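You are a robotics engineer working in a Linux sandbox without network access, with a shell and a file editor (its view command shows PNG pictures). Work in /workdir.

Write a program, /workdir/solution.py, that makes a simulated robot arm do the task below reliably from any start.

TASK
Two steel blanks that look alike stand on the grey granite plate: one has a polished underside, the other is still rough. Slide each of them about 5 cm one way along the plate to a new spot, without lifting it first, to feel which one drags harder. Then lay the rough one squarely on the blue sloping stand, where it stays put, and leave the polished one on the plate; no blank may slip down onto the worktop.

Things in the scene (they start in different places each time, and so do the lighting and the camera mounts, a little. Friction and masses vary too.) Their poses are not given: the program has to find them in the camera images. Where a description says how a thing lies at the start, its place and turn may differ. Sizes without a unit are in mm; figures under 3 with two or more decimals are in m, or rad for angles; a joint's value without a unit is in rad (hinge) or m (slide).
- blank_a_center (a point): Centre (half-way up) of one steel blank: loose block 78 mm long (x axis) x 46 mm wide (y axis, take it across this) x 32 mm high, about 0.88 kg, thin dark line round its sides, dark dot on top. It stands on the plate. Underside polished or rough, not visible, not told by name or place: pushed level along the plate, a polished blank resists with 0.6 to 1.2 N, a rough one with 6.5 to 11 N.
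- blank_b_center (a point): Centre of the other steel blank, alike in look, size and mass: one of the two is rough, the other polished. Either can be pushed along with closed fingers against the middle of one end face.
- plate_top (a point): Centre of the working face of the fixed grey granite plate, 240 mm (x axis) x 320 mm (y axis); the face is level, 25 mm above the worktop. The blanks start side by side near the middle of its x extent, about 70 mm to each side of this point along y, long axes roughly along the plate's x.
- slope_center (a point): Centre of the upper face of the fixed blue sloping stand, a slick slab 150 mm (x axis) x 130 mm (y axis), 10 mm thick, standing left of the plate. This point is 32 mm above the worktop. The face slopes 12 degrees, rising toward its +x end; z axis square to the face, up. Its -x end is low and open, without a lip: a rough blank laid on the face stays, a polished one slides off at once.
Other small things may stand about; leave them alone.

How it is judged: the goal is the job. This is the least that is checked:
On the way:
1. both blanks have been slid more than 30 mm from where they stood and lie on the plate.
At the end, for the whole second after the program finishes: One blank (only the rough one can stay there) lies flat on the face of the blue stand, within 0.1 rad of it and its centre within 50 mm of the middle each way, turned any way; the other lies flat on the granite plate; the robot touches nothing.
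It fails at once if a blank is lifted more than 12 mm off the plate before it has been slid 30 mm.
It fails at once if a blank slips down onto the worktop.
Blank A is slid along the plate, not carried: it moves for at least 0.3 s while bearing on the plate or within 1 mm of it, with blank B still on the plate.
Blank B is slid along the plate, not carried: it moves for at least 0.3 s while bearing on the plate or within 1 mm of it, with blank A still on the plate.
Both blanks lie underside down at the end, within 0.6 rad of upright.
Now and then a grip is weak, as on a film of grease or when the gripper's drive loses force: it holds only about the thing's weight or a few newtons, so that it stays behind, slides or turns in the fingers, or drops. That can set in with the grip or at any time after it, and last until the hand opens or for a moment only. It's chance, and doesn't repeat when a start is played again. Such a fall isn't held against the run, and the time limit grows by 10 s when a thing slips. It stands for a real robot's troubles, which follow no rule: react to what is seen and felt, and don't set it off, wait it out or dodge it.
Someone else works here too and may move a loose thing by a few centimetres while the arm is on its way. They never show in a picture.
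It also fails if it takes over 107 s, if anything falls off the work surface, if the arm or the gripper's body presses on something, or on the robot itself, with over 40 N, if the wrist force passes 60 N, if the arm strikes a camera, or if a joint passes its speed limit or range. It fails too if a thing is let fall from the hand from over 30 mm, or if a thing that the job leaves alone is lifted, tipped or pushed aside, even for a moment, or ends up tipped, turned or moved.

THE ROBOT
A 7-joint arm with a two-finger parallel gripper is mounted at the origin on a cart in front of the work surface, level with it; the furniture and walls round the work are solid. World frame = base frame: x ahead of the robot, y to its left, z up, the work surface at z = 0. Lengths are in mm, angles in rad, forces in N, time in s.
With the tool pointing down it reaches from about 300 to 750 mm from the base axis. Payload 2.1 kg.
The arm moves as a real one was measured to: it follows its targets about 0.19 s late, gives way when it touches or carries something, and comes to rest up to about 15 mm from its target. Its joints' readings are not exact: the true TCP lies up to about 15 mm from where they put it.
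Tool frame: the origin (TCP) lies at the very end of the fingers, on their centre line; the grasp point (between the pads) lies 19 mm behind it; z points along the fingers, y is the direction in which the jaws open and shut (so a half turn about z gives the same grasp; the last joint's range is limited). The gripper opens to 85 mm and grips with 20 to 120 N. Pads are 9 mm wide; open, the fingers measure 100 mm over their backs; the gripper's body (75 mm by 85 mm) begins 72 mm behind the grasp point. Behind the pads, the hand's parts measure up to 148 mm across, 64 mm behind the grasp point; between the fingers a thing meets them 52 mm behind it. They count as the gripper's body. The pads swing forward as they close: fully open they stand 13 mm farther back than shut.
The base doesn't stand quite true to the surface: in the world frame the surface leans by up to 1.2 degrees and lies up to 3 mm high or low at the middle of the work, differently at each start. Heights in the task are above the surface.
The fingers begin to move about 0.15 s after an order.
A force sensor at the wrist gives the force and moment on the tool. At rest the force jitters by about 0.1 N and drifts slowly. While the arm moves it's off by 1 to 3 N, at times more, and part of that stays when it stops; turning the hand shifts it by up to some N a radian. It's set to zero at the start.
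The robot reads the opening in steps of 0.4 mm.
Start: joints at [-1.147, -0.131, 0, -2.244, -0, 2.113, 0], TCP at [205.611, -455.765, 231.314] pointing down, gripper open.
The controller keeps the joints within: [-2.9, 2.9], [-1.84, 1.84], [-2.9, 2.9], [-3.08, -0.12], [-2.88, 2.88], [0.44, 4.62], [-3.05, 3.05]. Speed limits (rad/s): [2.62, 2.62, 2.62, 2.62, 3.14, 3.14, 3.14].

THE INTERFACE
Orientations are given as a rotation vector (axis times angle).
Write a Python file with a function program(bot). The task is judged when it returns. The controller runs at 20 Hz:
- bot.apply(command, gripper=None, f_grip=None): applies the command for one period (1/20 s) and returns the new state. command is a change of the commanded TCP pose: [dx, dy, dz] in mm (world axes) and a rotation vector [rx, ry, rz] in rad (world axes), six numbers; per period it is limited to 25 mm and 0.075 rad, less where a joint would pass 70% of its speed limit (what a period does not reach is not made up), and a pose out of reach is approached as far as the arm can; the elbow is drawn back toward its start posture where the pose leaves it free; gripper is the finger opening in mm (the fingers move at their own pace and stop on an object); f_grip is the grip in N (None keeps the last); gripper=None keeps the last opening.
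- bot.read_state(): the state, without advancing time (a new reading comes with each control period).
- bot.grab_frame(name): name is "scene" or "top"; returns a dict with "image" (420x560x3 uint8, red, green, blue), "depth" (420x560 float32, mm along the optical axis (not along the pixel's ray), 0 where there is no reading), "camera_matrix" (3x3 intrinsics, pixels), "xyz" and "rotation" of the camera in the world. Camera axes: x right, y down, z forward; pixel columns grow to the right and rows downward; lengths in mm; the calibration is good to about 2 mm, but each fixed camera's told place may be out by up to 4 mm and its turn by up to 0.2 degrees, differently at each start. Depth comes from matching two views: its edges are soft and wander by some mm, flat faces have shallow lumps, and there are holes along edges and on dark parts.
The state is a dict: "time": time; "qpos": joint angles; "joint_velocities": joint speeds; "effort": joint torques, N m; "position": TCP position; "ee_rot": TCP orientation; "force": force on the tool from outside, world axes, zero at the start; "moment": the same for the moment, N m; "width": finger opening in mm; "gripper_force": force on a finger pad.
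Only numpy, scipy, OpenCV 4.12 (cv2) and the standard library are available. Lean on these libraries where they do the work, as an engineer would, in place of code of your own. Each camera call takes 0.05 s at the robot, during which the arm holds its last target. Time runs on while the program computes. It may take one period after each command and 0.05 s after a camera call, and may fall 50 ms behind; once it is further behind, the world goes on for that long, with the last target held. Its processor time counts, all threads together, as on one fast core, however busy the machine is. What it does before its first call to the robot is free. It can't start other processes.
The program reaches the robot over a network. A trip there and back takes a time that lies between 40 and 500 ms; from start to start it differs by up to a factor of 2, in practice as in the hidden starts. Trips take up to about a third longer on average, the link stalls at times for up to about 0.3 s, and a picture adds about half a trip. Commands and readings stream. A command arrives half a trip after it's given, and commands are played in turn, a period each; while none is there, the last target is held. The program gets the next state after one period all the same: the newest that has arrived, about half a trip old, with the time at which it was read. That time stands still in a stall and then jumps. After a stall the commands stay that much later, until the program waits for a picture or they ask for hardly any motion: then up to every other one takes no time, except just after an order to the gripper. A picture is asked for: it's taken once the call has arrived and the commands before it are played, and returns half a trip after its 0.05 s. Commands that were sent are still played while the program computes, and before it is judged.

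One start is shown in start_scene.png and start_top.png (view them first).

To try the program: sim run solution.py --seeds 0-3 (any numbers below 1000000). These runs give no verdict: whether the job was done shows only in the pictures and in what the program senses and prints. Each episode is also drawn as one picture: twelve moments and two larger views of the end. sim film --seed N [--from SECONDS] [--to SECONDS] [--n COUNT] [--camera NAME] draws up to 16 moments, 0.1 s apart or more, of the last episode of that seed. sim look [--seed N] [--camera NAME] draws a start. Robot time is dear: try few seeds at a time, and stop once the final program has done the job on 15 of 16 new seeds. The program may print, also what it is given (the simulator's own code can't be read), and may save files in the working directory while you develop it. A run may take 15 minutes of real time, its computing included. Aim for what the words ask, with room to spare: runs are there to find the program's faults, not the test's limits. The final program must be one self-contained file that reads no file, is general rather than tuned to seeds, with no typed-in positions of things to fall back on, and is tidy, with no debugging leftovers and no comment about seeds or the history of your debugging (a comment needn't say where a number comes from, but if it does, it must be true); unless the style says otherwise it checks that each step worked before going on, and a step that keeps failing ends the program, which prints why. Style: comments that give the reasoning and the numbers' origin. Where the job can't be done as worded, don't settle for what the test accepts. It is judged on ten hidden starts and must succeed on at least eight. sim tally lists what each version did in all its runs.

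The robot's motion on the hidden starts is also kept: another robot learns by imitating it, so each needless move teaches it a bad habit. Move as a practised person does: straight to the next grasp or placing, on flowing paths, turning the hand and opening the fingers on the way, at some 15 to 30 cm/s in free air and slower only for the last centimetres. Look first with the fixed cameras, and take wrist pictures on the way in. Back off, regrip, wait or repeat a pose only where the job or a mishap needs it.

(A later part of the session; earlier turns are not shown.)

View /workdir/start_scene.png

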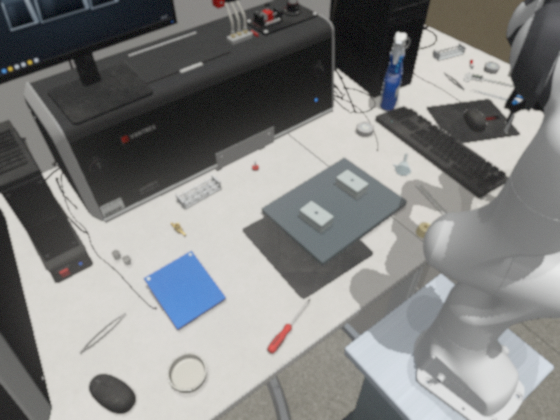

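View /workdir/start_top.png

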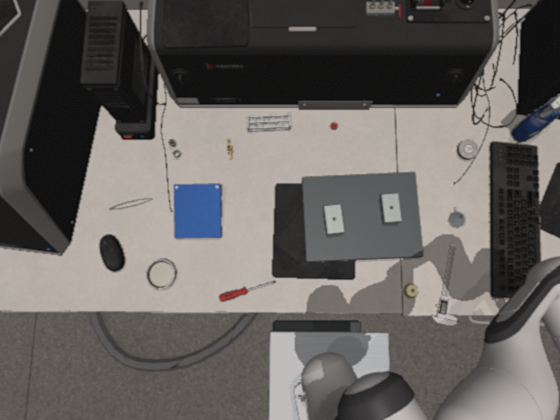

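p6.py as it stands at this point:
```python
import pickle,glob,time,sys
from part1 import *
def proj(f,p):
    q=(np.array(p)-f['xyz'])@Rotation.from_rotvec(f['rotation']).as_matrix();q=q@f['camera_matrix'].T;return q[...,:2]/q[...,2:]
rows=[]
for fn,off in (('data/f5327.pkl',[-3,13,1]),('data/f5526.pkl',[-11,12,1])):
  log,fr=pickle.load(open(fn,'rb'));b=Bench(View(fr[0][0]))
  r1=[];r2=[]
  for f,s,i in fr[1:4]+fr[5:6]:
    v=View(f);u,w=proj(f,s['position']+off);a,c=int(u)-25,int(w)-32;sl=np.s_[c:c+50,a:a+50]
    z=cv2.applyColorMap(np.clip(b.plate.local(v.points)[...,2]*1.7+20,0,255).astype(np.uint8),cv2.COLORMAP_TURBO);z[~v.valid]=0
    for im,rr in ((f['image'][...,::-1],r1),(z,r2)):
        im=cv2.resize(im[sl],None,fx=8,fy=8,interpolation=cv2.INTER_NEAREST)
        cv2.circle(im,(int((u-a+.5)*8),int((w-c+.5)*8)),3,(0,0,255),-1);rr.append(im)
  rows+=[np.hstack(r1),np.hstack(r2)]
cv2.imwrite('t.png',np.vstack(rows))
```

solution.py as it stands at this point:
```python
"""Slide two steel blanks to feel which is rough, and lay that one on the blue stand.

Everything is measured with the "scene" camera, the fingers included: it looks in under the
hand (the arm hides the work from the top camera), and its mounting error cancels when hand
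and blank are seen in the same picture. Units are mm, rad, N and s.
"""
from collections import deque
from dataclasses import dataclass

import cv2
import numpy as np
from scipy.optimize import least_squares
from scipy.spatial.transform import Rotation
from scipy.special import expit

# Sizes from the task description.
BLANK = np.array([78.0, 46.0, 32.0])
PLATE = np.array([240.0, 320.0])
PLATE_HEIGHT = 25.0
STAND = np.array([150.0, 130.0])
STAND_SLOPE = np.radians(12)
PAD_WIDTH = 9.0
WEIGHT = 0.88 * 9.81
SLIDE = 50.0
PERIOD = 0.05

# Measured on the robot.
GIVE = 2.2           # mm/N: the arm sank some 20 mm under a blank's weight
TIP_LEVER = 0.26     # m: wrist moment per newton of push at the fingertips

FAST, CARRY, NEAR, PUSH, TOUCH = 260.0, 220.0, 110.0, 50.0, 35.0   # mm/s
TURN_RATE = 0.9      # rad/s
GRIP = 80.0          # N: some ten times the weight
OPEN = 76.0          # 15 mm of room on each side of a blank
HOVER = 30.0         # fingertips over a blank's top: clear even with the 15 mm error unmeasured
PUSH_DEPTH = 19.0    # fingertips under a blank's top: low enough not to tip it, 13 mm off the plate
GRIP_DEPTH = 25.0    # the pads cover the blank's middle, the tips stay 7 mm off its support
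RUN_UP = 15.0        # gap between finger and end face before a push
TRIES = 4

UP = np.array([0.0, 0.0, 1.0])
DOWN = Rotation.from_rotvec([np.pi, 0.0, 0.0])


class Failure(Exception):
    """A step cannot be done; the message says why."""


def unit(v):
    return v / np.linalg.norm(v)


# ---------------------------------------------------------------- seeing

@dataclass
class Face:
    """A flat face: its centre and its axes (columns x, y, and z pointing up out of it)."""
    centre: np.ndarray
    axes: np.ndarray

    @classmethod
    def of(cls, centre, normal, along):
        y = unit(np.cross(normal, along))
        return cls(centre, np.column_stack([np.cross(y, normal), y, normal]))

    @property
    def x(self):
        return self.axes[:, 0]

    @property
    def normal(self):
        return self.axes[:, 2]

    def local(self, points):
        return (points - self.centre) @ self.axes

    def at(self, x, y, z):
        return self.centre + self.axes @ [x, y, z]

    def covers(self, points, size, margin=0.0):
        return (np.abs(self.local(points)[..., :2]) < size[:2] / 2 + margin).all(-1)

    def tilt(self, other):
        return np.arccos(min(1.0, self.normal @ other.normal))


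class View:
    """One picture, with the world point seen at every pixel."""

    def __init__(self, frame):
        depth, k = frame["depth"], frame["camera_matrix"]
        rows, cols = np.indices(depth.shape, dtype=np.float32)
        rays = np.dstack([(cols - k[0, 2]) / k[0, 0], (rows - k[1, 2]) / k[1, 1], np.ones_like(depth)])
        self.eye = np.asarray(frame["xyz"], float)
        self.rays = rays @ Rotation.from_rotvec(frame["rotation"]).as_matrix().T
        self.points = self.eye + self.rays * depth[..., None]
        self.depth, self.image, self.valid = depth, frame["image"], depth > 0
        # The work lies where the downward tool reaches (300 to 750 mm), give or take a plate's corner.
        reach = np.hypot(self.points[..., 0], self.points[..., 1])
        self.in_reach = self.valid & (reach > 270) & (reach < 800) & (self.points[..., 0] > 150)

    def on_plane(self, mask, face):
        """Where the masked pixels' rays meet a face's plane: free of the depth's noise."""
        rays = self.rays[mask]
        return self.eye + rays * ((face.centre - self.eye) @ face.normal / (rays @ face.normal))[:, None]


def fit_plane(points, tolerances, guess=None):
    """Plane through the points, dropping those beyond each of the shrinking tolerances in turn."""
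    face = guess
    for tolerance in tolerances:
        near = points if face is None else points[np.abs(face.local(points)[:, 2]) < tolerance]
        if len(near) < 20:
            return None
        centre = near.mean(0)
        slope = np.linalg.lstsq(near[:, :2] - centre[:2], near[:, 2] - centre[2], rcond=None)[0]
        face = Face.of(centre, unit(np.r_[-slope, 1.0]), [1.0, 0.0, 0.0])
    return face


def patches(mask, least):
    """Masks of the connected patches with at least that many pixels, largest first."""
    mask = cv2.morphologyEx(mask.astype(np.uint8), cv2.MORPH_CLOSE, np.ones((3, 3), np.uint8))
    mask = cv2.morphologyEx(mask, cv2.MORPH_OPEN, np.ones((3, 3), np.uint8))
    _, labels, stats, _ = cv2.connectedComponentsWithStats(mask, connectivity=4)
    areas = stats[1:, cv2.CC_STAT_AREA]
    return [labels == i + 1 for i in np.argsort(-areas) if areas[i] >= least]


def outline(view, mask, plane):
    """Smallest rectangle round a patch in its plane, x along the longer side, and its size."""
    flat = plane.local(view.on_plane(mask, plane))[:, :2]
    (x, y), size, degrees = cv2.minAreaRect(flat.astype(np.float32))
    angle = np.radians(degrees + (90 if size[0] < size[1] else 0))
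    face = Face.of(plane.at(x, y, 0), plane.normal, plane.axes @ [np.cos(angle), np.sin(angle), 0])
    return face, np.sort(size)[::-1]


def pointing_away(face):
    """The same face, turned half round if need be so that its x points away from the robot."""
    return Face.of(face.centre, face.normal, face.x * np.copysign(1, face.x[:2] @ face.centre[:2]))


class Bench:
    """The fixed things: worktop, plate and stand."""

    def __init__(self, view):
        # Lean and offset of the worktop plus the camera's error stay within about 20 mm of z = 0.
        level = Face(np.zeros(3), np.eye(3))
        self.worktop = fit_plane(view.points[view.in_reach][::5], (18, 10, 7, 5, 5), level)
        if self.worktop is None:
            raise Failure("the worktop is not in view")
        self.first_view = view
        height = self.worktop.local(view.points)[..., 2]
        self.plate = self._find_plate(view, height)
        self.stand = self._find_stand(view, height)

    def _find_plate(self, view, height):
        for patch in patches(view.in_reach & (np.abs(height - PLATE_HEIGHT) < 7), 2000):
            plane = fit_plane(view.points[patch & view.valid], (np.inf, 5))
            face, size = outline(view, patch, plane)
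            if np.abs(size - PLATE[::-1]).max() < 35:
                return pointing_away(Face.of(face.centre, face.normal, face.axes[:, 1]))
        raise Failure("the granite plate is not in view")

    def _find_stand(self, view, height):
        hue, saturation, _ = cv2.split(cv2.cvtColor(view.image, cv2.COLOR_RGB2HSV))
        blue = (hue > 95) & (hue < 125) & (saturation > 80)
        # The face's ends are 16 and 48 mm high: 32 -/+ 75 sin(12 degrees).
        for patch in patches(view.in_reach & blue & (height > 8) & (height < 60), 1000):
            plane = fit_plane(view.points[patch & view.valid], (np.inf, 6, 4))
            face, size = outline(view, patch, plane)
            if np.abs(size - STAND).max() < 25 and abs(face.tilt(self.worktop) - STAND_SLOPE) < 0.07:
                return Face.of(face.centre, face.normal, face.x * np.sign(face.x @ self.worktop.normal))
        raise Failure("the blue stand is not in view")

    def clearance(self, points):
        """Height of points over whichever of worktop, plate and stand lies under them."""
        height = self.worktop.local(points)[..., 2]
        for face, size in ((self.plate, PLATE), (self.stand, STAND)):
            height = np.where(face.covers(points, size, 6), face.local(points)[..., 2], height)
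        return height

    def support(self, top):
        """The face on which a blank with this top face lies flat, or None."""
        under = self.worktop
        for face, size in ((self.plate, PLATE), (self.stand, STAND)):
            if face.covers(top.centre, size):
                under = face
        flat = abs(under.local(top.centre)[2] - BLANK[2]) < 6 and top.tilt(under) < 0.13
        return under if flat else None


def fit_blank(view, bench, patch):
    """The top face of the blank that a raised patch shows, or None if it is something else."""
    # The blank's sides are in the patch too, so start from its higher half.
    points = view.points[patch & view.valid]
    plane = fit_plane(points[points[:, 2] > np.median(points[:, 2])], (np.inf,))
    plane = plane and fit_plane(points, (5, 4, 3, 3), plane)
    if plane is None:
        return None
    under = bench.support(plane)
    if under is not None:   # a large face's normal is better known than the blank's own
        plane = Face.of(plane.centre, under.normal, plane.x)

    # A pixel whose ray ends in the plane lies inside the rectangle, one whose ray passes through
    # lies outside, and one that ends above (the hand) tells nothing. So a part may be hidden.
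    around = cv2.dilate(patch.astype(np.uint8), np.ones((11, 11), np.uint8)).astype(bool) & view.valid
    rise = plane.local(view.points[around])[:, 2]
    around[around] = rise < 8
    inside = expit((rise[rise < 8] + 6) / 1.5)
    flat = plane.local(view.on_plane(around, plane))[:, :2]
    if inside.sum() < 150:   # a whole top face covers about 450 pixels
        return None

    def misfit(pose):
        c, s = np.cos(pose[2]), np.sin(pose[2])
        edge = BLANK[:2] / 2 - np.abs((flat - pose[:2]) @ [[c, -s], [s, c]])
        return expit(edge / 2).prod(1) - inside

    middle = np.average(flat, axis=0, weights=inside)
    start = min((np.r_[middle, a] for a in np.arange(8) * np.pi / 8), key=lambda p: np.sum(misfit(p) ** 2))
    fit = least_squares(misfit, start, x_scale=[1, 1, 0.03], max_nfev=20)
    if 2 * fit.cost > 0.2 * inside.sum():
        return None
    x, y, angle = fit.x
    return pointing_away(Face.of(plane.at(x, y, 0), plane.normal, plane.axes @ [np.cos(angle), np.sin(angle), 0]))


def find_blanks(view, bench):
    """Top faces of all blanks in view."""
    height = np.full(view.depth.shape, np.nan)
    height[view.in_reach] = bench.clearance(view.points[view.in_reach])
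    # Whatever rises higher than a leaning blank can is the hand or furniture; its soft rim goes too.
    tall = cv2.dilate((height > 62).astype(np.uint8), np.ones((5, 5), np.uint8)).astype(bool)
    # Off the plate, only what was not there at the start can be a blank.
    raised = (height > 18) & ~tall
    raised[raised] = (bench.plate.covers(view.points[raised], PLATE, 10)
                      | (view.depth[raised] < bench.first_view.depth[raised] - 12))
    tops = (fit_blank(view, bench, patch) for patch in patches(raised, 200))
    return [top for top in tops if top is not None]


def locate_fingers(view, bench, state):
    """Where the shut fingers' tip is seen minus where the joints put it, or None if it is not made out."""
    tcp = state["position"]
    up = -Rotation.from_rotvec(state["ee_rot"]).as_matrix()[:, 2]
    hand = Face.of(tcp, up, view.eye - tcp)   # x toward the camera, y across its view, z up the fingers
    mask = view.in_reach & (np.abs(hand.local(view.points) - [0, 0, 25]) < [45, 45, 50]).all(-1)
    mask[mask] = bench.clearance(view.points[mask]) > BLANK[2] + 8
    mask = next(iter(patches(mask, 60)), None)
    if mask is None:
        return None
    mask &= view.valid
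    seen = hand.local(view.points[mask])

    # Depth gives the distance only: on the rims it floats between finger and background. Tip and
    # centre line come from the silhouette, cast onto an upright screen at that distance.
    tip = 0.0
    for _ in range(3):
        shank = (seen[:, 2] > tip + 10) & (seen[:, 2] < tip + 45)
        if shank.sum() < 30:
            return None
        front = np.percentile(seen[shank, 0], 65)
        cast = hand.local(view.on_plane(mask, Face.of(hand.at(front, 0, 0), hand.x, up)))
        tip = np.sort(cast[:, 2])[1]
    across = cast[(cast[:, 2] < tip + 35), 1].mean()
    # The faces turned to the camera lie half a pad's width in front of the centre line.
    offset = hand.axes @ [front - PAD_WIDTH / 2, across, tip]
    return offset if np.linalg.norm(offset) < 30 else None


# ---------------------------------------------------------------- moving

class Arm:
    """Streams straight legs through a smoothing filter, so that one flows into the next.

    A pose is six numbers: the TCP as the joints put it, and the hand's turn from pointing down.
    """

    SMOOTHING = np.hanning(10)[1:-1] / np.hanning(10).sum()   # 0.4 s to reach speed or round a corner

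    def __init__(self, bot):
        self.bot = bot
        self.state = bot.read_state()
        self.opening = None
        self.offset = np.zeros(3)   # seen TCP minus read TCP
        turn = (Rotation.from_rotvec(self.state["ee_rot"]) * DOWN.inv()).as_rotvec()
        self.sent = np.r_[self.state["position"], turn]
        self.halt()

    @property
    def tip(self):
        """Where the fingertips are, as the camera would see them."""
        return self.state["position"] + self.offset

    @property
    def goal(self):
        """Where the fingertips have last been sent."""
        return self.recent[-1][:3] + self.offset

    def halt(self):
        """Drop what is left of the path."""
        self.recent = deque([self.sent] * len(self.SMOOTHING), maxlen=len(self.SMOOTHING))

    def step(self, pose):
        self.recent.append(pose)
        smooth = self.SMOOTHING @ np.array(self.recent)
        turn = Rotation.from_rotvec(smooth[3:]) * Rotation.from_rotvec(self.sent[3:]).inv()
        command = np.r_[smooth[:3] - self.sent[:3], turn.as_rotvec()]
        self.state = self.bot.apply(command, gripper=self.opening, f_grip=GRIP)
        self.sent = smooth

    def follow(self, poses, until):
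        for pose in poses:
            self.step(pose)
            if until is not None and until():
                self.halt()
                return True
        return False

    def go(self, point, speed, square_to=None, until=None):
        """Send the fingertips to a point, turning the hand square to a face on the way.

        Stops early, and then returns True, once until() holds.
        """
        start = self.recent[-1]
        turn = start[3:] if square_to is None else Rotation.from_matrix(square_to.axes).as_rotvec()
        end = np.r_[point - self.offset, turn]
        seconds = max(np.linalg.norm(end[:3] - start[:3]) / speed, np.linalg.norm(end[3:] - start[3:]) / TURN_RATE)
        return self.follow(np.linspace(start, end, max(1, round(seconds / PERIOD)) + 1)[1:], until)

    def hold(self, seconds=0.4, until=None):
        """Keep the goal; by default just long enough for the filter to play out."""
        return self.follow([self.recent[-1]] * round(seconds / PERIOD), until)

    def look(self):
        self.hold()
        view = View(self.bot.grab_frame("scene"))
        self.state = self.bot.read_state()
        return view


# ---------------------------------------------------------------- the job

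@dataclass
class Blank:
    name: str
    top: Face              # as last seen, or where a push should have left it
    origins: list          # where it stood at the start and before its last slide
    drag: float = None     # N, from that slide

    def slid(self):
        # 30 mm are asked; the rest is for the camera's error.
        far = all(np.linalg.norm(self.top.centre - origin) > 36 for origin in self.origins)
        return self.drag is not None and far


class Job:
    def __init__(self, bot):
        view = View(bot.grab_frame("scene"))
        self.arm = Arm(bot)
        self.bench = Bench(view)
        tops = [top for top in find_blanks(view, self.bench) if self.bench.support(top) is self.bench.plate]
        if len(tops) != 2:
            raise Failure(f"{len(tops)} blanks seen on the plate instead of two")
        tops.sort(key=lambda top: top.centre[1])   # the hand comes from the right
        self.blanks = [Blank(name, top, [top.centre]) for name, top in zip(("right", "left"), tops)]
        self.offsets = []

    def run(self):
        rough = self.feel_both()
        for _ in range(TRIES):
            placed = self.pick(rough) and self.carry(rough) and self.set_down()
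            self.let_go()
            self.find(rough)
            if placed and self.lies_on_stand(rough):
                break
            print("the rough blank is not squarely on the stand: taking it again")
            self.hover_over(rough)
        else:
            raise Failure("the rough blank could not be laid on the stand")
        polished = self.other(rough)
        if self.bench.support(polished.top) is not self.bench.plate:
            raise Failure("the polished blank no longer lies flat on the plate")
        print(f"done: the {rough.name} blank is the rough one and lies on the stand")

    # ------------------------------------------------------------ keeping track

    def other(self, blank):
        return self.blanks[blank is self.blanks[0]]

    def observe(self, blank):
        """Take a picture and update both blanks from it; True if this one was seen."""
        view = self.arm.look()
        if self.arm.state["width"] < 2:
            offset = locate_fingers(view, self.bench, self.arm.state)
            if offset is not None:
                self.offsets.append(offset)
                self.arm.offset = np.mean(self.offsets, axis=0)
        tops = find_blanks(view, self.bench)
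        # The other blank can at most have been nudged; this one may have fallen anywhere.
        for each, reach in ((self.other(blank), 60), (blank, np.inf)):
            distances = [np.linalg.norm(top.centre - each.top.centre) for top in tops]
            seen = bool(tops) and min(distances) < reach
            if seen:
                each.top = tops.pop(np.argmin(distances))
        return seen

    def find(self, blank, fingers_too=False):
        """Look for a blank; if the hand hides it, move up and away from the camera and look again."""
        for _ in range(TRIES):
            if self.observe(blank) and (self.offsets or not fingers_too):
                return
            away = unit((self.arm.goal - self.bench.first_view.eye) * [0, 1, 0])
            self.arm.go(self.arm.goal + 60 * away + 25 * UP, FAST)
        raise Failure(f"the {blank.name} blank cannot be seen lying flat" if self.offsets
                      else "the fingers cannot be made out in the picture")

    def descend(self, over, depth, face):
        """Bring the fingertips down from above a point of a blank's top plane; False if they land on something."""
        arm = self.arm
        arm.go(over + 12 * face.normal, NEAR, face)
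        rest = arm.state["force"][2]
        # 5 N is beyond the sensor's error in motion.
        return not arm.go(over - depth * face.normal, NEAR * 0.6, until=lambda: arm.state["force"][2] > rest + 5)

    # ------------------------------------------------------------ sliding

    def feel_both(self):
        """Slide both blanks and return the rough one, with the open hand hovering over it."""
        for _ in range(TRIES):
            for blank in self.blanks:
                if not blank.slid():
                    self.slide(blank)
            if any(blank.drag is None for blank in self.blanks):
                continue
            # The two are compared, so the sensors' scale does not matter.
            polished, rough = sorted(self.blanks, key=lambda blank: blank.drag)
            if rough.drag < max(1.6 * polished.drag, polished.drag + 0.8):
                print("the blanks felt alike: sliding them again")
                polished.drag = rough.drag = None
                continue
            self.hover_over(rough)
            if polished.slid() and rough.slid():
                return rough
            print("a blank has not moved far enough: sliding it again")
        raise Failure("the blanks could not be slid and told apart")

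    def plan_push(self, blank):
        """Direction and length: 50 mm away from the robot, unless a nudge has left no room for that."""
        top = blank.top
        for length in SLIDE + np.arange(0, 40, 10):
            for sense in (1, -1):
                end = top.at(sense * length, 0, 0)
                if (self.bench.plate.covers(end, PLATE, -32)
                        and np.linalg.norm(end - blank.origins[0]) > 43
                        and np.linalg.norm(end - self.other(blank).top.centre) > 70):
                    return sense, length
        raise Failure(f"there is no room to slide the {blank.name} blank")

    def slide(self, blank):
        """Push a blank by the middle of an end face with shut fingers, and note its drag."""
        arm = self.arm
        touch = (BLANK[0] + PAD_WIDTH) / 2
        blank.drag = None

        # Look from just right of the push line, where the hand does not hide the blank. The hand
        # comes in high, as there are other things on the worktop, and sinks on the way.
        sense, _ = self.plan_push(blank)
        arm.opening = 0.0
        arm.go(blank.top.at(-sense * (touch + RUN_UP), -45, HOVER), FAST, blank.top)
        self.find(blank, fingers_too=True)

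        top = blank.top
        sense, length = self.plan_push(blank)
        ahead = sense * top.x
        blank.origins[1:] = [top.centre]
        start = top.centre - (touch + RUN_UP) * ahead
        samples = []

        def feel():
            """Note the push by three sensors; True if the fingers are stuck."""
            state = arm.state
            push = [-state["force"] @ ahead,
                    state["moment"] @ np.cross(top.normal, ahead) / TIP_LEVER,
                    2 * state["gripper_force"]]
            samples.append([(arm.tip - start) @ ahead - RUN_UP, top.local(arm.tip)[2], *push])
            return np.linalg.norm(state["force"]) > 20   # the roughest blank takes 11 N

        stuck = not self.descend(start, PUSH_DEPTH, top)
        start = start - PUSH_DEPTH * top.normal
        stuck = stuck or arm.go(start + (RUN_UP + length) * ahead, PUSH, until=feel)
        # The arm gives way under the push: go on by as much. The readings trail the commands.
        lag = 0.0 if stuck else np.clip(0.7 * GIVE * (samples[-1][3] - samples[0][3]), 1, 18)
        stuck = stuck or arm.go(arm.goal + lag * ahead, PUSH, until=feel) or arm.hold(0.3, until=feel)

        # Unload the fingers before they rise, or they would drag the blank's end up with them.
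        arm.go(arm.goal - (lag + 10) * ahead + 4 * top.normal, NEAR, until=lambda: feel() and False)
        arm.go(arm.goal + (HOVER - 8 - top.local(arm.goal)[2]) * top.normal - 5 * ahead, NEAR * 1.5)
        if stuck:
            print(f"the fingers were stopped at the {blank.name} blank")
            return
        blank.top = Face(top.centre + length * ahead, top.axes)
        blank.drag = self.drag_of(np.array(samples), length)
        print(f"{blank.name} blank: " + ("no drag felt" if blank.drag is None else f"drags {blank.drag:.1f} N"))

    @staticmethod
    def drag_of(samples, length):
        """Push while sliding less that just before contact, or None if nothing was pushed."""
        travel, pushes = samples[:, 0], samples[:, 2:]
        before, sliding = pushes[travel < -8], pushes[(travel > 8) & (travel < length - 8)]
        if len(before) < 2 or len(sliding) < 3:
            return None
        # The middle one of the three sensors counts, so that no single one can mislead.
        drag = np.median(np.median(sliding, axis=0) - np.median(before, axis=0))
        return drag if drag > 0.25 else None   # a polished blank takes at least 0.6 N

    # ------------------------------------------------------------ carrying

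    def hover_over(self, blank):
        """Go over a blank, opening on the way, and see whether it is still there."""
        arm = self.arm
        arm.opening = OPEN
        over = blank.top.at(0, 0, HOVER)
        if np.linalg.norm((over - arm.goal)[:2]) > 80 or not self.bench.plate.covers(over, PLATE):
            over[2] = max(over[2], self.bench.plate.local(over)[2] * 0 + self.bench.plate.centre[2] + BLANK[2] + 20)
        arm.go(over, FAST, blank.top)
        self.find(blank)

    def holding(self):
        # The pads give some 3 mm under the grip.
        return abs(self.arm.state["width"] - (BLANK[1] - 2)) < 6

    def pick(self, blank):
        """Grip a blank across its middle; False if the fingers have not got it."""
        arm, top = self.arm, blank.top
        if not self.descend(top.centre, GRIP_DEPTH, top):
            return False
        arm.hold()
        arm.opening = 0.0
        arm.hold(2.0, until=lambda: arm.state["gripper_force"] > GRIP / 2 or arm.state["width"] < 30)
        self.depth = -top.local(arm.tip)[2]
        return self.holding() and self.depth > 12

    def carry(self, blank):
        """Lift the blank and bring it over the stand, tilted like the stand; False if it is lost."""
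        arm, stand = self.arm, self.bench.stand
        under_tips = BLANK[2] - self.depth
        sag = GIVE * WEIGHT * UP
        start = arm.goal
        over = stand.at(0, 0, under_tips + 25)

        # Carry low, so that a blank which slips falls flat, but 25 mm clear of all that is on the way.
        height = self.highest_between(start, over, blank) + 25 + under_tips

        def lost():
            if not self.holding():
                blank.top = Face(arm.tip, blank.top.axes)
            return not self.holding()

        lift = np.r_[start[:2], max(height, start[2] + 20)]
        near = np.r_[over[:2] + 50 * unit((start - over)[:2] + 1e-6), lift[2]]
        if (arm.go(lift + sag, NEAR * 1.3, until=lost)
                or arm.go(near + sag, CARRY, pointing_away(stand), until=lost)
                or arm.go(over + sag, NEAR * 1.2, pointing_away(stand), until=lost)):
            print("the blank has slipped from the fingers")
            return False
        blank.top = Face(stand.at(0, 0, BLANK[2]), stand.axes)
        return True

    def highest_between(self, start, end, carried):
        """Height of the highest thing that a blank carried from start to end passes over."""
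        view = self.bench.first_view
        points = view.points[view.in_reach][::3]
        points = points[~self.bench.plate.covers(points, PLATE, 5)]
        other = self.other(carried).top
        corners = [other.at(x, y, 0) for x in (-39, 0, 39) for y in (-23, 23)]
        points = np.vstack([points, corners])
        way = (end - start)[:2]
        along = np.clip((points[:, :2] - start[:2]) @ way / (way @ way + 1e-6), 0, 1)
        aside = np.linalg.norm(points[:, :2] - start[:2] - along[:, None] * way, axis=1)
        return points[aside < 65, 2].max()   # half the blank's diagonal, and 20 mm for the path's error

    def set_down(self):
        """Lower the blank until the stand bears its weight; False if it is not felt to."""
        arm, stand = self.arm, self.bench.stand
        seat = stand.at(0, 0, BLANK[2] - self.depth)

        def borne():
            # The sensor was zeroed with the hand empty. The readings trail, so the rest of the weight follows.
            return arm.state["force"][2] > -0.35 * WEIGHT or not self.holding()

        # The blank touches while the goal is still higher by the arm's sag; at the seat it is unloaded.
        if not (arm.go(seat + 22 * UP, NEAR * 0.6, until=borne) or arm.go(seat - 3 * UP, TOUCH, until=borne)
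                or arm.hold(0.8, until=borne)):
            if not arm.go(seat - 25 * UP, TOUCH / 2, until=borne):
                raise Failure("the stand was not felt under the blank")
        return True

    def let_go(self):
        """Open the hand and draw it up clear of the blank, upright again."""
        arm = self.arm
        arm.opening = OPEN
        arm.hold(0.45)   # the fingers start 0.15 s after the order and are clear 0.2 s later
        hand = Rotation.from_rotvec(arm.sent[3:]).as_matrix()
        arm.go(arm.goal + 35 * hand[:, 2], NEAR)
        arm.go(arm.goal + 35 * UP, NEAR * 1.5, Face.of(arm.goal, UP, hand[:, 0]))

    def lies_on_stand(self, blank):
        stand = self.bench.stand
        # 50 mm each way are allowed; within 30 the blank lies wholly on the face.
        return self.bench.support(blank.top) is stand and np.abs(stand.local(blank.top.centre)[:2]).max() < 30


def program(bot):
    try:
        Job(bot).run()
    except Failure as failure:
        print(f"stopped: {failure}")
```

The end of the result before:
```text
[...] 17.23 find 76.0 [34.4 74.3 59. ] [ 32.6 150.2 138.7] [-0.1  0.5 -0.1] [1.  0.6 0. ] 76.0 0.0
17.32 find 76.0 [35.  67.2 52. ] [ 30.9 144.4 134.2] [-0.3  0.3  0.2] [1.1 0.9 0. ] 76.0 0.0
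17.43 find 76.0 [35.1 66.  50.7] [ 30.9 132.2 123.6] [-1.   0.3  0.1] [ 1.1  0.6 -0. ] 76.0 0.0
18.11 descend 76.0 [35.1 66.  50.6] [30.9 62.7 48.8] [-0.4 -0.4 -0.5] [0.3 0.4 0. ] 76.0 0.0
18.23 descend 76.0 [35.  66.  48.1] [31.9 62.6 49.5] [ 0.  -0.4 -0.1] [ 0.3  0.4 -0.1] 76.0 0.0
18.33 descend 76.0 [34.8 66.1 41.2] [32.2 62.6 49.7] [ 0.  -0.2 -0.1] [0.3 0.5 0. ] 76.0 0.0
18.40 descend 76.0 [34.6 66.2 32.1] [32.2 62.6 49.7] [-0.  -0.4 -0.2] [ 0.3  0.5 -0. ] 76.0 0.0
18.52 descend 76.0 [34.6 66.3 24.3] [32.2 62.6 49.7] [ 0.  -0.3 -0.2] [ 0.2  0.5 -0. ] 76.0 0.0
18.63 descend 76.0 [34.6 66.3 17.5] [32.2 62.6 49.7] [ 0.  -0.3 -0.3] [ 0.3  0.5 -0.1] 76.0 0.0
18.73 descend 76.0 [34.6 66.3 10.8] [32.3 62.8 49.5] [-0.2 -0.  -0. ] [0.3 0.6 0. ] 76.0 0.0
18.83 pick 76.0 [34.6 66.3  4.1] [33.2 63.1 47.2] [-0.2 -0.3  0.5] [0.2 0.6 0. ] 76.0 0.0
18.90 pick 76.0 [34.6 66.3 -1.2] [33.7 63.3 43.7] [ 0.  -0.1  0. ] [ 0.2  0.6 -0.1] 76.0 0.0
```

```bash
cd /workdir; cat > p6.py <<'E'
import pickle,glob,time,sys
from solution import *
np.set_printoptions(precision=1,suppress=True,linewidth=200)
def proj(f,p):
    q=(np.array(p)-f['xyz'])@Rotation.from_rotvec(f['rotation']).as_matrix();q=q@f['camera_matrix'].T;return q[...,:2]/q[...,2:]
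ims=[]
for fn in sorted(glob.glob('data/r*.pkl')):
  log,fr=pickle.load(open(fn,'rb'));b=Bench(View(fr[0][0]))
  for f,s,i in fr[1:3]:
    v=View(f);off=locate_fingers(v,b,s);print(fn,off,s['joint_velocities']*100,s['time'],log[i-1][2]['time'],log[i][2]['time'],log[i][2]['position']-s['position'],b.plate.local(s['position']))
    u,w=proj(f,s['position']+off);a,c=int(u)-25,int(w)-32;sl=np.s_[c:c+50,a:a+50]
    z=cv2.applyColorMap(np.clip(b.plate.local(v.points)[...,2]*1.7+20,0,255).astype(np.uint8),cv2.COLORMAP_TURBO);z[~v.valid]=0
    col=[]
    for im in (f['image'][...,::-1],z):
        im=cv2.resize(im[sl],None,fx=8,fy=8,interpolation=cv2.INTER_NEAREST)
        cv2.circle(im,(int((u-a+.5)*8),int((w-c+.5)*8)),3,(0,0,255),-1);col.append(im)
    ims.append(np.vstack(col))
  k=[i for i,l in enumerate(log) if l[3]=='set_down'][-1]
  for j in (k-8,k,k+8):
    s=log[j][2];A=Rotation.from_rotvec(s['ee_rot'])*DOWN.inv()
    print('   rot err in stand frame',(Rotation.from_matrix(b.stand.axes).inv()*A).as_rotvec()*1000,(s['position']-log[j][0])@b.stand.axes,s['force'])
  s=[l for l in log if l[3]=='carry'][3][2];t=[x for x in find_blanks(View(fr[3][0]),b)]
  t=min(t,key=lambda x:np.linalg.norm(x.centre-s['position']));print('   blank-reading',t.centre-s['position'])
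cv2.imwrite('t.png',np.vstack([np.hstack(ims[:4]),np.hstack(ims[4:8])]))
E
python3 p6.py
```

View /workdir/t.png

```text
data/r51407.pkl [-9.5  8.6  0.8] [-0.1  2.6 -2.9  3.2 -1.5  0.1  0.1] 2.95 2.3667 3.0 [ 0.1 -1.   0.1] [-79.6 -92.3  62.1]
data/r51407.pkl [-0.5  8.4 -1.4] [ 0.  -1.8 -3.2 -1.5  0.1  0.  -0. ] 7.3333 6.7167 7.4167 [-0.3 -1.2  0.1] [-46.   35.2  58.2]
   rot err in stand frame [ 9.7 41.2  4.6] [-15.    0.2  11.9] [ 0.1  0.2 -8.3]
   rot err in stand frame [ 6.6 40.8  2.7] [-14.5  -2.2   1.2] [-5.3 -2.1  1.1]
   rot err in stand frame [ 1.5 32.9  7.1] [-12.4  -2.1   0.9] [-3.7 -1.3 -0.9]
   blank-reading [-1.4  9.9 22.2]
data/r51855.pkl [-16.7   6.1   5.1] [ 0.1  4.5 -1.9  4.2 -0.7 -0.  -4.8] 2.8417 2.3333 2.9667 [ 0.4 -2.1  0.1] [ -58.9 -101.8   62.4]
data/r51855.pkl [-5.5  1.8  0.8] [-0.  -3.5 -3.2 -3.2  1.1  0.   2.2] 7.15 6.6167 7.1917 [-0.3 -0.8  0.2] [-29.7  44.2  52.9]
   rot err in stand frame [-4.6 40.7  6.2] [-14.5  -4.7  12.1] [-1.9 -0.6 -8.7]
   rot err in stand frame [-6.7 41.1  4. ] [-12.4  -7.1   3.4] [-6.9 -5.3  1.7]
   rot err in stand frame [-8.7 29.8  5.3] [-10.1  -5.5   3.2] [-6.2 -4.   0.4]
   blank-reading [-6.8  5.7 25.6]
data/r53270.pkl [-8.6 11.1 14.4] [-0.1  3.3 -2.6  3.7 -0.3  0.1 -5.4] 2.8833 2.2833 3.0167 [ 0.1 -2.5  0.4] [ -57.1 -103.3   61.4]
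data/r53270.pkl [4.1 6.4 6.1] [-0.  -4.1 -0.9 -3.3  0.8  0.7 -3. ] 7.3167 6.6833 7.3167 [0. 0. 0.] [-62.6   7.6  46.3]
   rot err in stand frame [-14.5  40.2   7.8] [-14.   -8.8  14.6] [ 0.1  0.2 -9.3]
   rot err in stand frame [-17.7  39.9   4.8] [ -9.6 -11.1   4.2] [-5.7 -2.6  1.4]
   rot err in stand frame [-15.7  28.4   3.7] [-8.3 -8.2  3.8] [-4.4 -1.5  0.2]
   blank-reading [-0.4 10.4 31.7]
data/r54739.pkl [-10.2   6.3   8.2] [ 2.7  7.  -3.2  5.8 -0.9  0.  -5.4] 2.8583 2.4417 2.975 [ 0.7 -1.9 -0.5] [ -62.6 -110.7   63.2]
data/r54739.pkl [2.7 8.7 5.5] [-0.1 -9.4 -1.5 -9.   0.9  1.4  0.1] 7.05 6.625 7.15 [-1.1 -1.   0.8] [-52.1  15.3  50.4]
   rot err in stand frame [-14.8  37.3   8.3] [-13.8  -8.9  12.2] [-0.   1.4 -8.3]
   rot err in stand frame [-17.8  37.5   5.2] [ -9.2 -11.1   3.2] [-2.9  0.  -2.4]
   rot err in stand frame [-13.6  28.2   3.1] [-8.4 -8.1  2.5] [-2.9 -0.5  0.3]
   blank-reading [-2.3 10.1 27.2]
```

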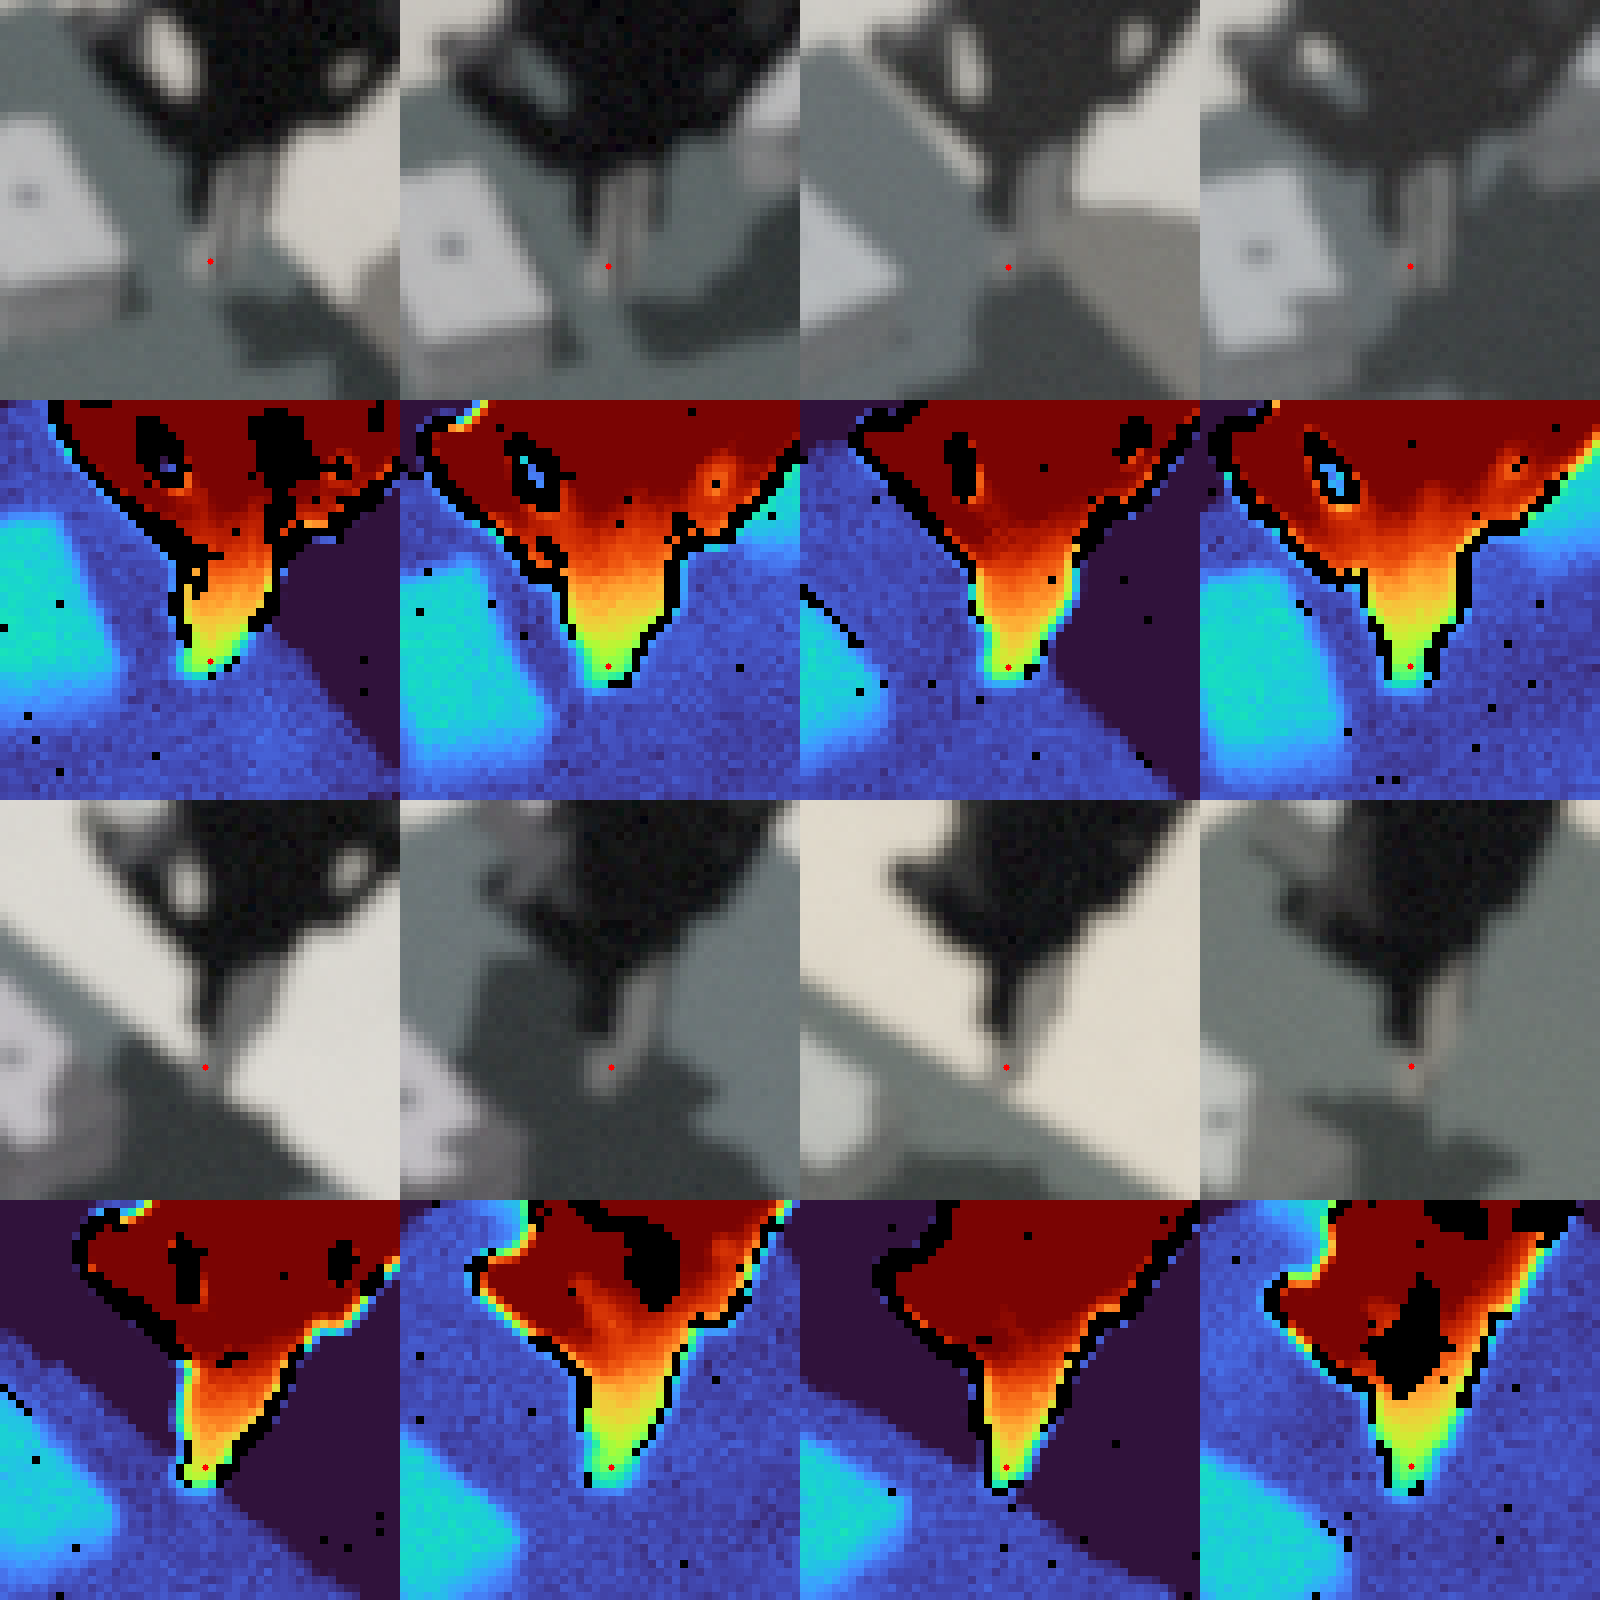

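```bash
cd /workdir; python3 - <<'E'
s=open('solution.py').read()
def rep(a,b):
    global s
    assert s.count(a)==1,a
    s=s.replace(a,b)
def between(a,b,new):
    global s
    i=s.index(a);j=s.index(b,i)
    s=s[:i]+new+s[j:]
rep('''TIP_LEVER = 0.26     # m: wrist moment per newton of push at the fingertips
''','''TIP_LEVER = 0.26     # m: wrist moment per newton of push at the fingertips
DROOP = 0.04         # rad: tilted like the stand, the loaded wrist stays this much short of its target
''')
between('    def look(self):','\n\n# ----','''    def look(self, at_rest=False):
        # The reading that comes with a picture is newer than it. To compare the two, the arm
        # must have made up its lag of 0.19 s and stopped swinging.
        self.hold(0.75 if at_rest else 0.4)
        view = View(self.bot.grab_frame("scene"))
        self.state = self.bot.read_state()
        return view
''')
between('        self.offsets = []\n','        polished = self.other(rough)','''        self.offsets = []    # the fingers' offset from each picture of them
        self.depth = None    # fingertips under the top of the blank they hold

    def run(self):
        rough = self.feel_both()
        for _ in range(TRIES + 2):
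            if self.pick(rough) and self.carry(rough):
                self.lay_on_stand(rough)
                if self.lies_on_stand(rough):
                    break
                print("the rough blank does not lie squarely on the stand: taking it again")
            else:
                self.hover_over(rough)
            if np.linalg.norm((rough.top.centre - self.arm.goal)[:2]) > 60:
                self.hover_over(rough)
        else:
            raise Failure("the rough blank could not be laid on the stand")
''')
rep('''    def observe(self, blank):
        """Take a picture and update both blanks from it; True if this one was seen."""
        view = self.arm.look()
        if self.arm.state["width"] < 2:
''','''    def observe(self, blank, fingers_too):
        """Take a picture and update both blanks from it; True if this one was seen."""
        view = self.arm.look(at_rest=fingers_too)
        if fingers_too:
''')
rep('(self.other(blank), 60)','(self.other(blank), 75)')
rep('if self.observe(blank) and','if self.observe(blank, fingers_too) and')
rep('''        # Look from just right of the push line, where the hand does not hide the blank. The hand
        # comes in high, as there are other things on the worktop, and sinks on the way.
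''','''        # Someone may have moved the blank, so look again on the way in: from just right of the
        # push line, where the hand does not hide it.
''')
between('        def feel():','    # ------------------------------------------------------------ carrying','''        def note():
            """Record how far the fingers have pushed, their height, and the push by three sensors."""
            state = arm.state
            samples.append([(arm.tip - start) @ ahead - RUN_UP, top.local(arm.tip)[2],
                            -state["force"] @ ahead,
                            state["moment"] @ np.cross(top.normal, ahead) / TIP_LEVER,
                            2 * state["gripper_force"]])   # two pads share it

        def jammed():
            note()
            return np.linalg.norm(arm.state["force"]) > 20   # the roughest blank takes 11 N

        def reported():
            note()
            return samples[-1][0] > length / 2 or samples[-1][1] > 0

        stuck = (not self.descend(start, PUSH_DEPTH, top)
                 or arm.go(start - PUSH_DEPTH * top.normal + (RUN_UP + length) * ahead, PUSH, until=jammed))
        # The arm gives way under the push, somewhat less than it does downward: go on by as much.
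        give = 0.0 if stuck else np.clip(0.7 * GIVE * (samples[-1][3] - samples[0][3]), 1, 18)
        stuck = stuck or arm.go(arm.goal + give * ahead, PUSH, until=jammed) or arm.hold(0.3, until=jammed)

        # Unload the fingers before they rise, or they would drag the blank's end up with them.
        arm.go(arm.goal - (give + 10) * ahead + 4 * top.normal, NEAR, until=note)
        arm.go(arm.goal + (HOVER - 8 - top.local(arm.goal)[2]) * top.normal - 5 * ahead, RISE, until=note)
        if stuck:
            print(f"the fingers were stopped at the {blank.name} blank")
            return
        if not reported():   # on a slow link the readings of the push are still on their way
            arm.hold(1.0, until=reported)
        blank.top = Face(top.centre + length * ahead, top.axes)
        blank.drag = drag_of(np.array(samples), length)
        print(f"{blank.name} blank: " + ("no drag felt" if blank.drag is None else f"drags {blank.drag:.1f} N"))

''')
rep('''class Job:
''','''def drag_of(samples, length):
    """Push while sliding less that just before contact, or None if nothing was pushed."""
    travel, height, pushes = samples[:, 0], samples[:, 1], samples[:, 2:]
    before = pushes[(travel < -7) & (height < 5)]
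    sliding = pushes[(travel > 8) & (travel < length - 8) & (height < 0)]
    if len(before) == 0 or len(sliding) < 3:
        return None
    # The middle one of the three sensors counts, so that no single one can mislead.
    drag = np.median(np.median(sliding, axis=0) - np.median(before, axis=0))
    return drag if drag > 0.25 else None   # a polished blank takes at least 0.6 N


class Job:
''')
rep('''FAST, CARRY, NEAR, PUSH, TOUCH = 260.0, 220.0, 110.0, 50.0, 35.0   # mm/s
''','''FAST, CARRY, RISE = 260.0, 220.0, 150.0             # mm/s in free air
NEAR, DIP, PUSH, TOUCH = 110.0, 65.0, 50.0, 35.0    # mm/s for the last centimetres
''')
rep('face.normal, NEAR * 0.6, until','face.normal, DIP, until')
rep('''            # The two are compared, so the sensors' scale does not matter.
''','''            # The two are compared rather than held against a limit: rough blanks were measured at
            # about 3 N, far less than the task states, and polished ones at about 1 N.
''')
between('        over = blank.top.at(0, 0, HOVER)','    def highest_between','''        over = blank.top.at(0, 0, HOVER)
        # Over a blank that has fallen to the worktop, stay above the one on the plate.
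        over[2] = max(over[2], self.other(blank).top.centre[2] + 20)
        arm.go(over, FAST, blank.top)
        self.find(blank)

    def holding(self):
        # The pads give some 3 mm under the grip.
        return abs(self.arm.state["width"] - (BLANK[1] - 3)) < 6

    def firm(self):
        # A sound grip reads a little over what was ordered; a slipping one read 75 % of it or less.
        return self.arm.state["gripper_force"] > 0.85 * GRIP

    def pick(self, blank):
        """Grip a blank across its middle; False if the fingers have not got it firmly."""
        arm, top = self.arm, blank.top
        if not self.descend(top.centre, GRIP_DEPTH, top):
            print("the fingers have landed on something")
            return False
        arm.hold()
        arm.opening = 0.0
        arm.hold(1.6, until=lambda: self.firm() or arm.state["width"] < 30)
        self.depth = -top.local(arm.tip)[2]
        if self.holding() and self.firm() and self.depth > 10:
            return True
        print("the fingers have no good hold")
        arm.opening = OPEN
        arm.hold()
        return False

    def carry(self, blank):
        """Lift the blank and bring it over the stand, tilted like the stand; False if the grip fails."""
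        arm, stand = self.arm, self.bench.stand
        under_tips = BLANK[2] - self.depth
        sag = GIVE * WEIGHT * UP
        start = arm.tip
        over = self.seat() + 25 * stand.normal
        tilted = pointing_away(Face.of(over, stand.normal - DROOP * stand.x, stand.x))

        # Carry low, so that a blank which slips falls flat, but 25 mm clear of all that is on the way.
        lift = np.r_[start[:2], max(self.highest_between(start, over, blank) + 25 + under_tips, start[2] + 25)]
        near = lift + (over - lift) * [1, 1, 0] * (1 - 50 / max(50, np.linalg.norm((over - lift)[:2])))

        def lost():
            if self.holding():   # if it falls, it will lie about here
                blank.top = Face(arm.tip - (self.bench.clearance(arm.tip) - BLANK[2]) * UP, blank.top.axes)
            return not self.holding()

        def failing():
            # A weak grip is worth turning back for only while the blank has hardly left its place.
            return lost() or (not self.firm() and np.linalg.norm((arm.goal - start)[:2]) < 100)

        if not (arm.go(lift + sag, RISE, until=failing)
                or arm.go(near + sag, CARRY, tilted, until=failing)
                or arm.go(over + sag, NEAR, tilted, until=lost)):
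            return True
        if self.holding() and not (arm.go(lift + sag, NEAR, blank.top, until=lost) or arm.hold(0.8, until=lost)):
            print("the grip is weak: putting the blank back")
            self.set_down(start)
        else:
            print("the blank has slipped from the fingers")
        return False

''')
between('    def set_down(self):','    def lies_on_stand','''    def seat(self):
        """Where to send the fingertips for the blank to lie in the middle of the stand."""
        # The wrist's droop swings them downhill, so aim uphill by as much.
        return self.bench.stand.at(DROOP * TIP_LEVER * 1000, 0, BLANK[2] - self.depth)

    def set_down(self, seat):
        """Lower the blank until its weight is taken from the hand, and open the fingers."""
        arm = self.arm
        loads = deque(maxlen=3)

        def borne():
            # The sensor was zeroed with the hand empty. The readings trail, so the rest of the
            # weight has gone too by the time the arm stops.
            loads.append(-arm.state["force"][2])
            low = arm.tip[2] < seat[2] + 25
            return (low and len(loads) == 3 and max(loads) < 0.4 * WEIGHT) or not self.holding()

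        # The blank touches while the goal is still higher by the arm's sag; at the seat it is unloaded.
        if not (arm.go(seat + (GIVE * WEIGHT + 3) * UP, DIP, until=borne)
                or arm.go(seat - 2 * UP, TOUCH, until=borne)
                or arm.hold(1.0, until=borne)
                or arm.go(seat - 25 * UP, TOUCH / 2, until=borne)):
            raise Failure("nothing was felt under the blank")
        arm.opening = OPEN
        arm.hold(0.45)   # the fingers start 0.15 s after the order and are clear 0.2 s later

    def lay_on_stand(self, blank):
        """Set the blank down, draw the hand up clear of it, and see where it lies."""
        arm, stand = self.arm, pointing_away(self.bench.stand)
        self.set_down(self.seat())
        blank.top = Face(stand.at(0, 0, BLANK[2]), stand.axes)
        arm.go(arm.goal + 35 * stand.normal, NEAR)
        # Upright, the wrist does not hide the blank from the camera.
        arm.go(arm.goal + 35 * UP, RISE, Face.of(arm.goal, UP, stand.x))
        self.find(blank)

''')
rep('''        # 50 mm each way are allowed; within 30 the blank lies wholly on the face.
        return self.bench.support(blank.top) is stand and np.abs(stand.local(blank.top.centre)[:2]).max() < 30
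''','''        # 50 mm each way are allowed; within 35 a blank lying square is wholly on the face.
        return self.bench.support(blank.top) is stand and np.abs(stand.local(blank.top.centre)[:2]).max() < 35
''')
rep('''        print(f"done: the {rough.name} blank is the rough one and lies on the stand")
''','''        x, y, _ = self.bench.stand.local(rough.top.centre)
        print(f"done: the {rough.name} blank is the rough one; it lies ({x:.0f}, {y:.0f}) mm from the stand's middle")
''')
open('solution.py','w').write(s)
E
rm data/r*; cat solution.py devtail.py > dev.py; sim run dev.py --seeds 3-8 | grep -v drawn
cat > p8.py <<'E'
import pickle,glob,time,sys,os
from solution import *
np.set_printoptions(precision=0,suppress=True,linewidth=200)
yaw=lambda f:np.degrees(np.arctan2(f.x[1],f.x[0]))
for fn in sys.argv[1:]:
  log,fr=pickle.load(open(fn,'rb'));b=Bench(View(fr[0][0]));print(fn,'lat %.2f'%fr[0][1]['time'])
  for f,s,i in fr:
    v=View(f);bl=sorted(find_blanks(v,b),key=lambda x:x.centre[1]);
    print('  %.1f'%s['time'],['%s %.0f'%((b.stand if b.support(x) is b.stand else b.plate).local(x.centre),yaw(x)-yaw(b.stand if b.support(x) is b.stand else b.plate)) for x in bl],locate_fingers(v,b,s) if s['width']<2 else '')
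  c=[l for l in log if l[3]=='carry']
  if c: s=c[2][2];t=min(find_blanks(View(fr[3][0]),b),key=lambda x:np.linalg.norm(x.centre-s['position']));print('   blank-reading',t.centre-s['position'])
E
python3 p8.py data/r*
```

```text
seed 3: ran (21.89 s, 0.17 s of it while the program computed)
  peaks (forces smoothed over 0.04 s; joint_speed as a share of its limit): {'wrist_N': 13.66, 'joint_speed': 0.35}
  printed:
    right blank: drags 0.8 N
    left blank: drags 3.1 N
    done: the left blank is the rough one; it lies (5, -21) mm from the stand's middle
    data/r53270.pkl
seed 4: ran (27.0 s, 0.19 s of it while the program computed)
  peaks (forces smoothed over 0.04 s; joint_speed as a share of its limit): {'wrist_N': 10.9, 'joint_speed': 0.44}
  printed:
    right blank: drags 1.1 N
    left blank: drags 3.3 N
    the blank has slipped from the fingers
    done: the left blank is the rough one; it lies (-6, -10) mm from the stand's middle
    data/r55260.pkl
seed 5: ran (27.39 s, 0.22 s of it while the program computed)
  peaks (forces smoothed over 0.04 s; joint_speed as a share of its limit): {'wrist_N': 11.59, 'joint_speed': 0.37}
  printed:
    right blank: drags 3.0 N
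    left blank: drags 0.8 N
    the blank has slipped from the fingers
    done: the right blank is the rough one; it lies (-1, -15) mm from the stand's middle
    data/r53948.pkl
seed 6: ran (23.34 s, 0.2 s of it while the program computed)
  peaks (forces smoothed over 0.04 s; joint_speed as a share of its limit): {'wrist_N': 14.27, 'joint_speed': 0.32}
  printed:
    right blank: drags 3.4 N
    left blank: drags 0.8 N
    done: the right blank is the rough one; it lies (3, -21) mm from the stand's middle
    data/r55156.pkl
seed 7: ran (21.07 s, 0.18 s of it while the program computed)
  peaks (forces smoothed over 0.04 s; joint_speed as a share of its limit): {'wrist_N': 11.9, 'joint_speed': 0.49}
  printed:
    right blank: drags 1.1 N
    left blank: drags 4.3 N
    done: the left blank is the rough one; it lies (-3, -15) mm from the stand's middle
    data/r51905.pkl
seed 8: ran (23.02 s, 0.17 s of it while the program computed)
  peaks (forces smoothed over 0.04 s; joint_speed as a share of its limit): {'wrist_N': 18.61, 'joint_speed': 0.49}
  printed:
    right blank: drags 3.4 N
    left blank: drags 1.0 N
    done: the right blank is the rough one; it lies (9, -21) mm from the stand's middle
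    data/r54840.pkl
6 run
data/r51905.pkl lat 0.29
  0.3 ['[ 10. -71.  30.] 8', '[-10.  77.  32.] -7'] 
  3.1 ['[ 10. -72.  32.] 6', '[-10.  77.  31.] -7'] [-10.  16.   5.]
  7.7 ['[-10.  76.  32.] -6'] [-11.  11.   6.]
  12.1 ['[ 65. -66.  30.] 11', '[41. 75. 30.] -4'] 
  19.6 ['[ 63. -66.  30.] 10', '[ -3. -15.  32.] -1'] 
   blank-reading [-7. 10. 27.]
data/r53270.pkl lat 0.38
  0.4 ['[ 10. -78.  30.] -10', '[-17.  68.  32.] 2'] 
  3.2 ['[  9. -79.  30.] -9', '[-17.  69.  31.] 1'] [-1. 15.  8.]
  8.0 ['[-15.  69.  32.] 0'] [-7. 14.  9.]
  12.3 ['[ 61. -86.  32.] -8', '[34. 69. 31.] 1'] 
  20.4 ['[ 60. -86.  32.] -8', '[  5. -21.  31.] -1'] 
   blank-reading [-1. 13. 31.]
data/r53948.pkl lat 0.38
  0.4 ['[-19. -58.  32.] -4', '[-18.  69.  31.] -12'] 
  3.5 ['[-19. -58.  32.] -4', '[-19.  69.  31.] -12'] [-3. 12.  6.]
  8.3 ['[-17.  69.  31.] -11'] [-5. 10.  4.]
  12.8 ['[ 33. -59.  31.] -4', '[34. 60. 31.] -14'] 
  17.3 ['[ 35. -49.  31.] -8', '[34. 60. 31.] -13'] 
  25.8 ['[34. 59. 32.] -13', '[ -1. -15.  31.] 0'] 
   blank-reading [ 1. 13. 26.]
data/r54840.pkl lat 0.47
  0.5 ['[-15. -71.  32.] -5', '[13. 66. 32.] -4'] 
  3.4 ['[-16. -73.  32.] -5', '[13. 66. 31.] -3'] [-3. 12.  5.]
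  8.2 ['[12. 67. 32.] -5'] [-3. 10.  4.]
  12.9 ['[ 36. -76.  33.] -4', '[64. 63. 31.] -4'] 
  21.5 ['[  9. -21.  31.] 1'] 
   blank-reading [ 0. 11. 26.]
data/r55156.pkl lat 0.38
  0.4 ['[  8. -79.  31.] 8', '[20. 72. 32.] -6'] 
  3.4 ['[  7. -77.  31.] 7', '[19. 73. 32.] -4'] [-1. 18.  8.]
  8.2 ['[19. 72. 32.] -3'] [-2. 10.  4.]
  12.8 ['[ 57. -75.  30.] 6', '[70. 74. 32.] 3'] 
  21.8 ['[68. 73. 32.] 2', '[  3. -21.  32.] 2'] 
   blank-reading [ 2. 14. 26.]
data/r55260.pkl lat 0.42
  0.4 ['[ 13. -68.  31.] -8', '[ 3. 70. 33.] -2'] 
  3.6 ['[ 13. -67.  32.] -9', '[ 4. 71. 31.] -3'] [-8. 13.  4.]
  8.7 ['[ 2. 70. 32.] -2'] [-10.  11.   6.]
  13.0 ['[ 67. -77.  31.] -9', '[52. 68. 31.] -5'] 
  17.2 ['[ 69. -77.  31.] -7', '[52. 67. 30.] -6'] 
  25.4 ['[ 68. -77.  32.] -10', '[ -6. -10.  32.] 2'] 
   blank-reading [-5. 13. 27.]
```

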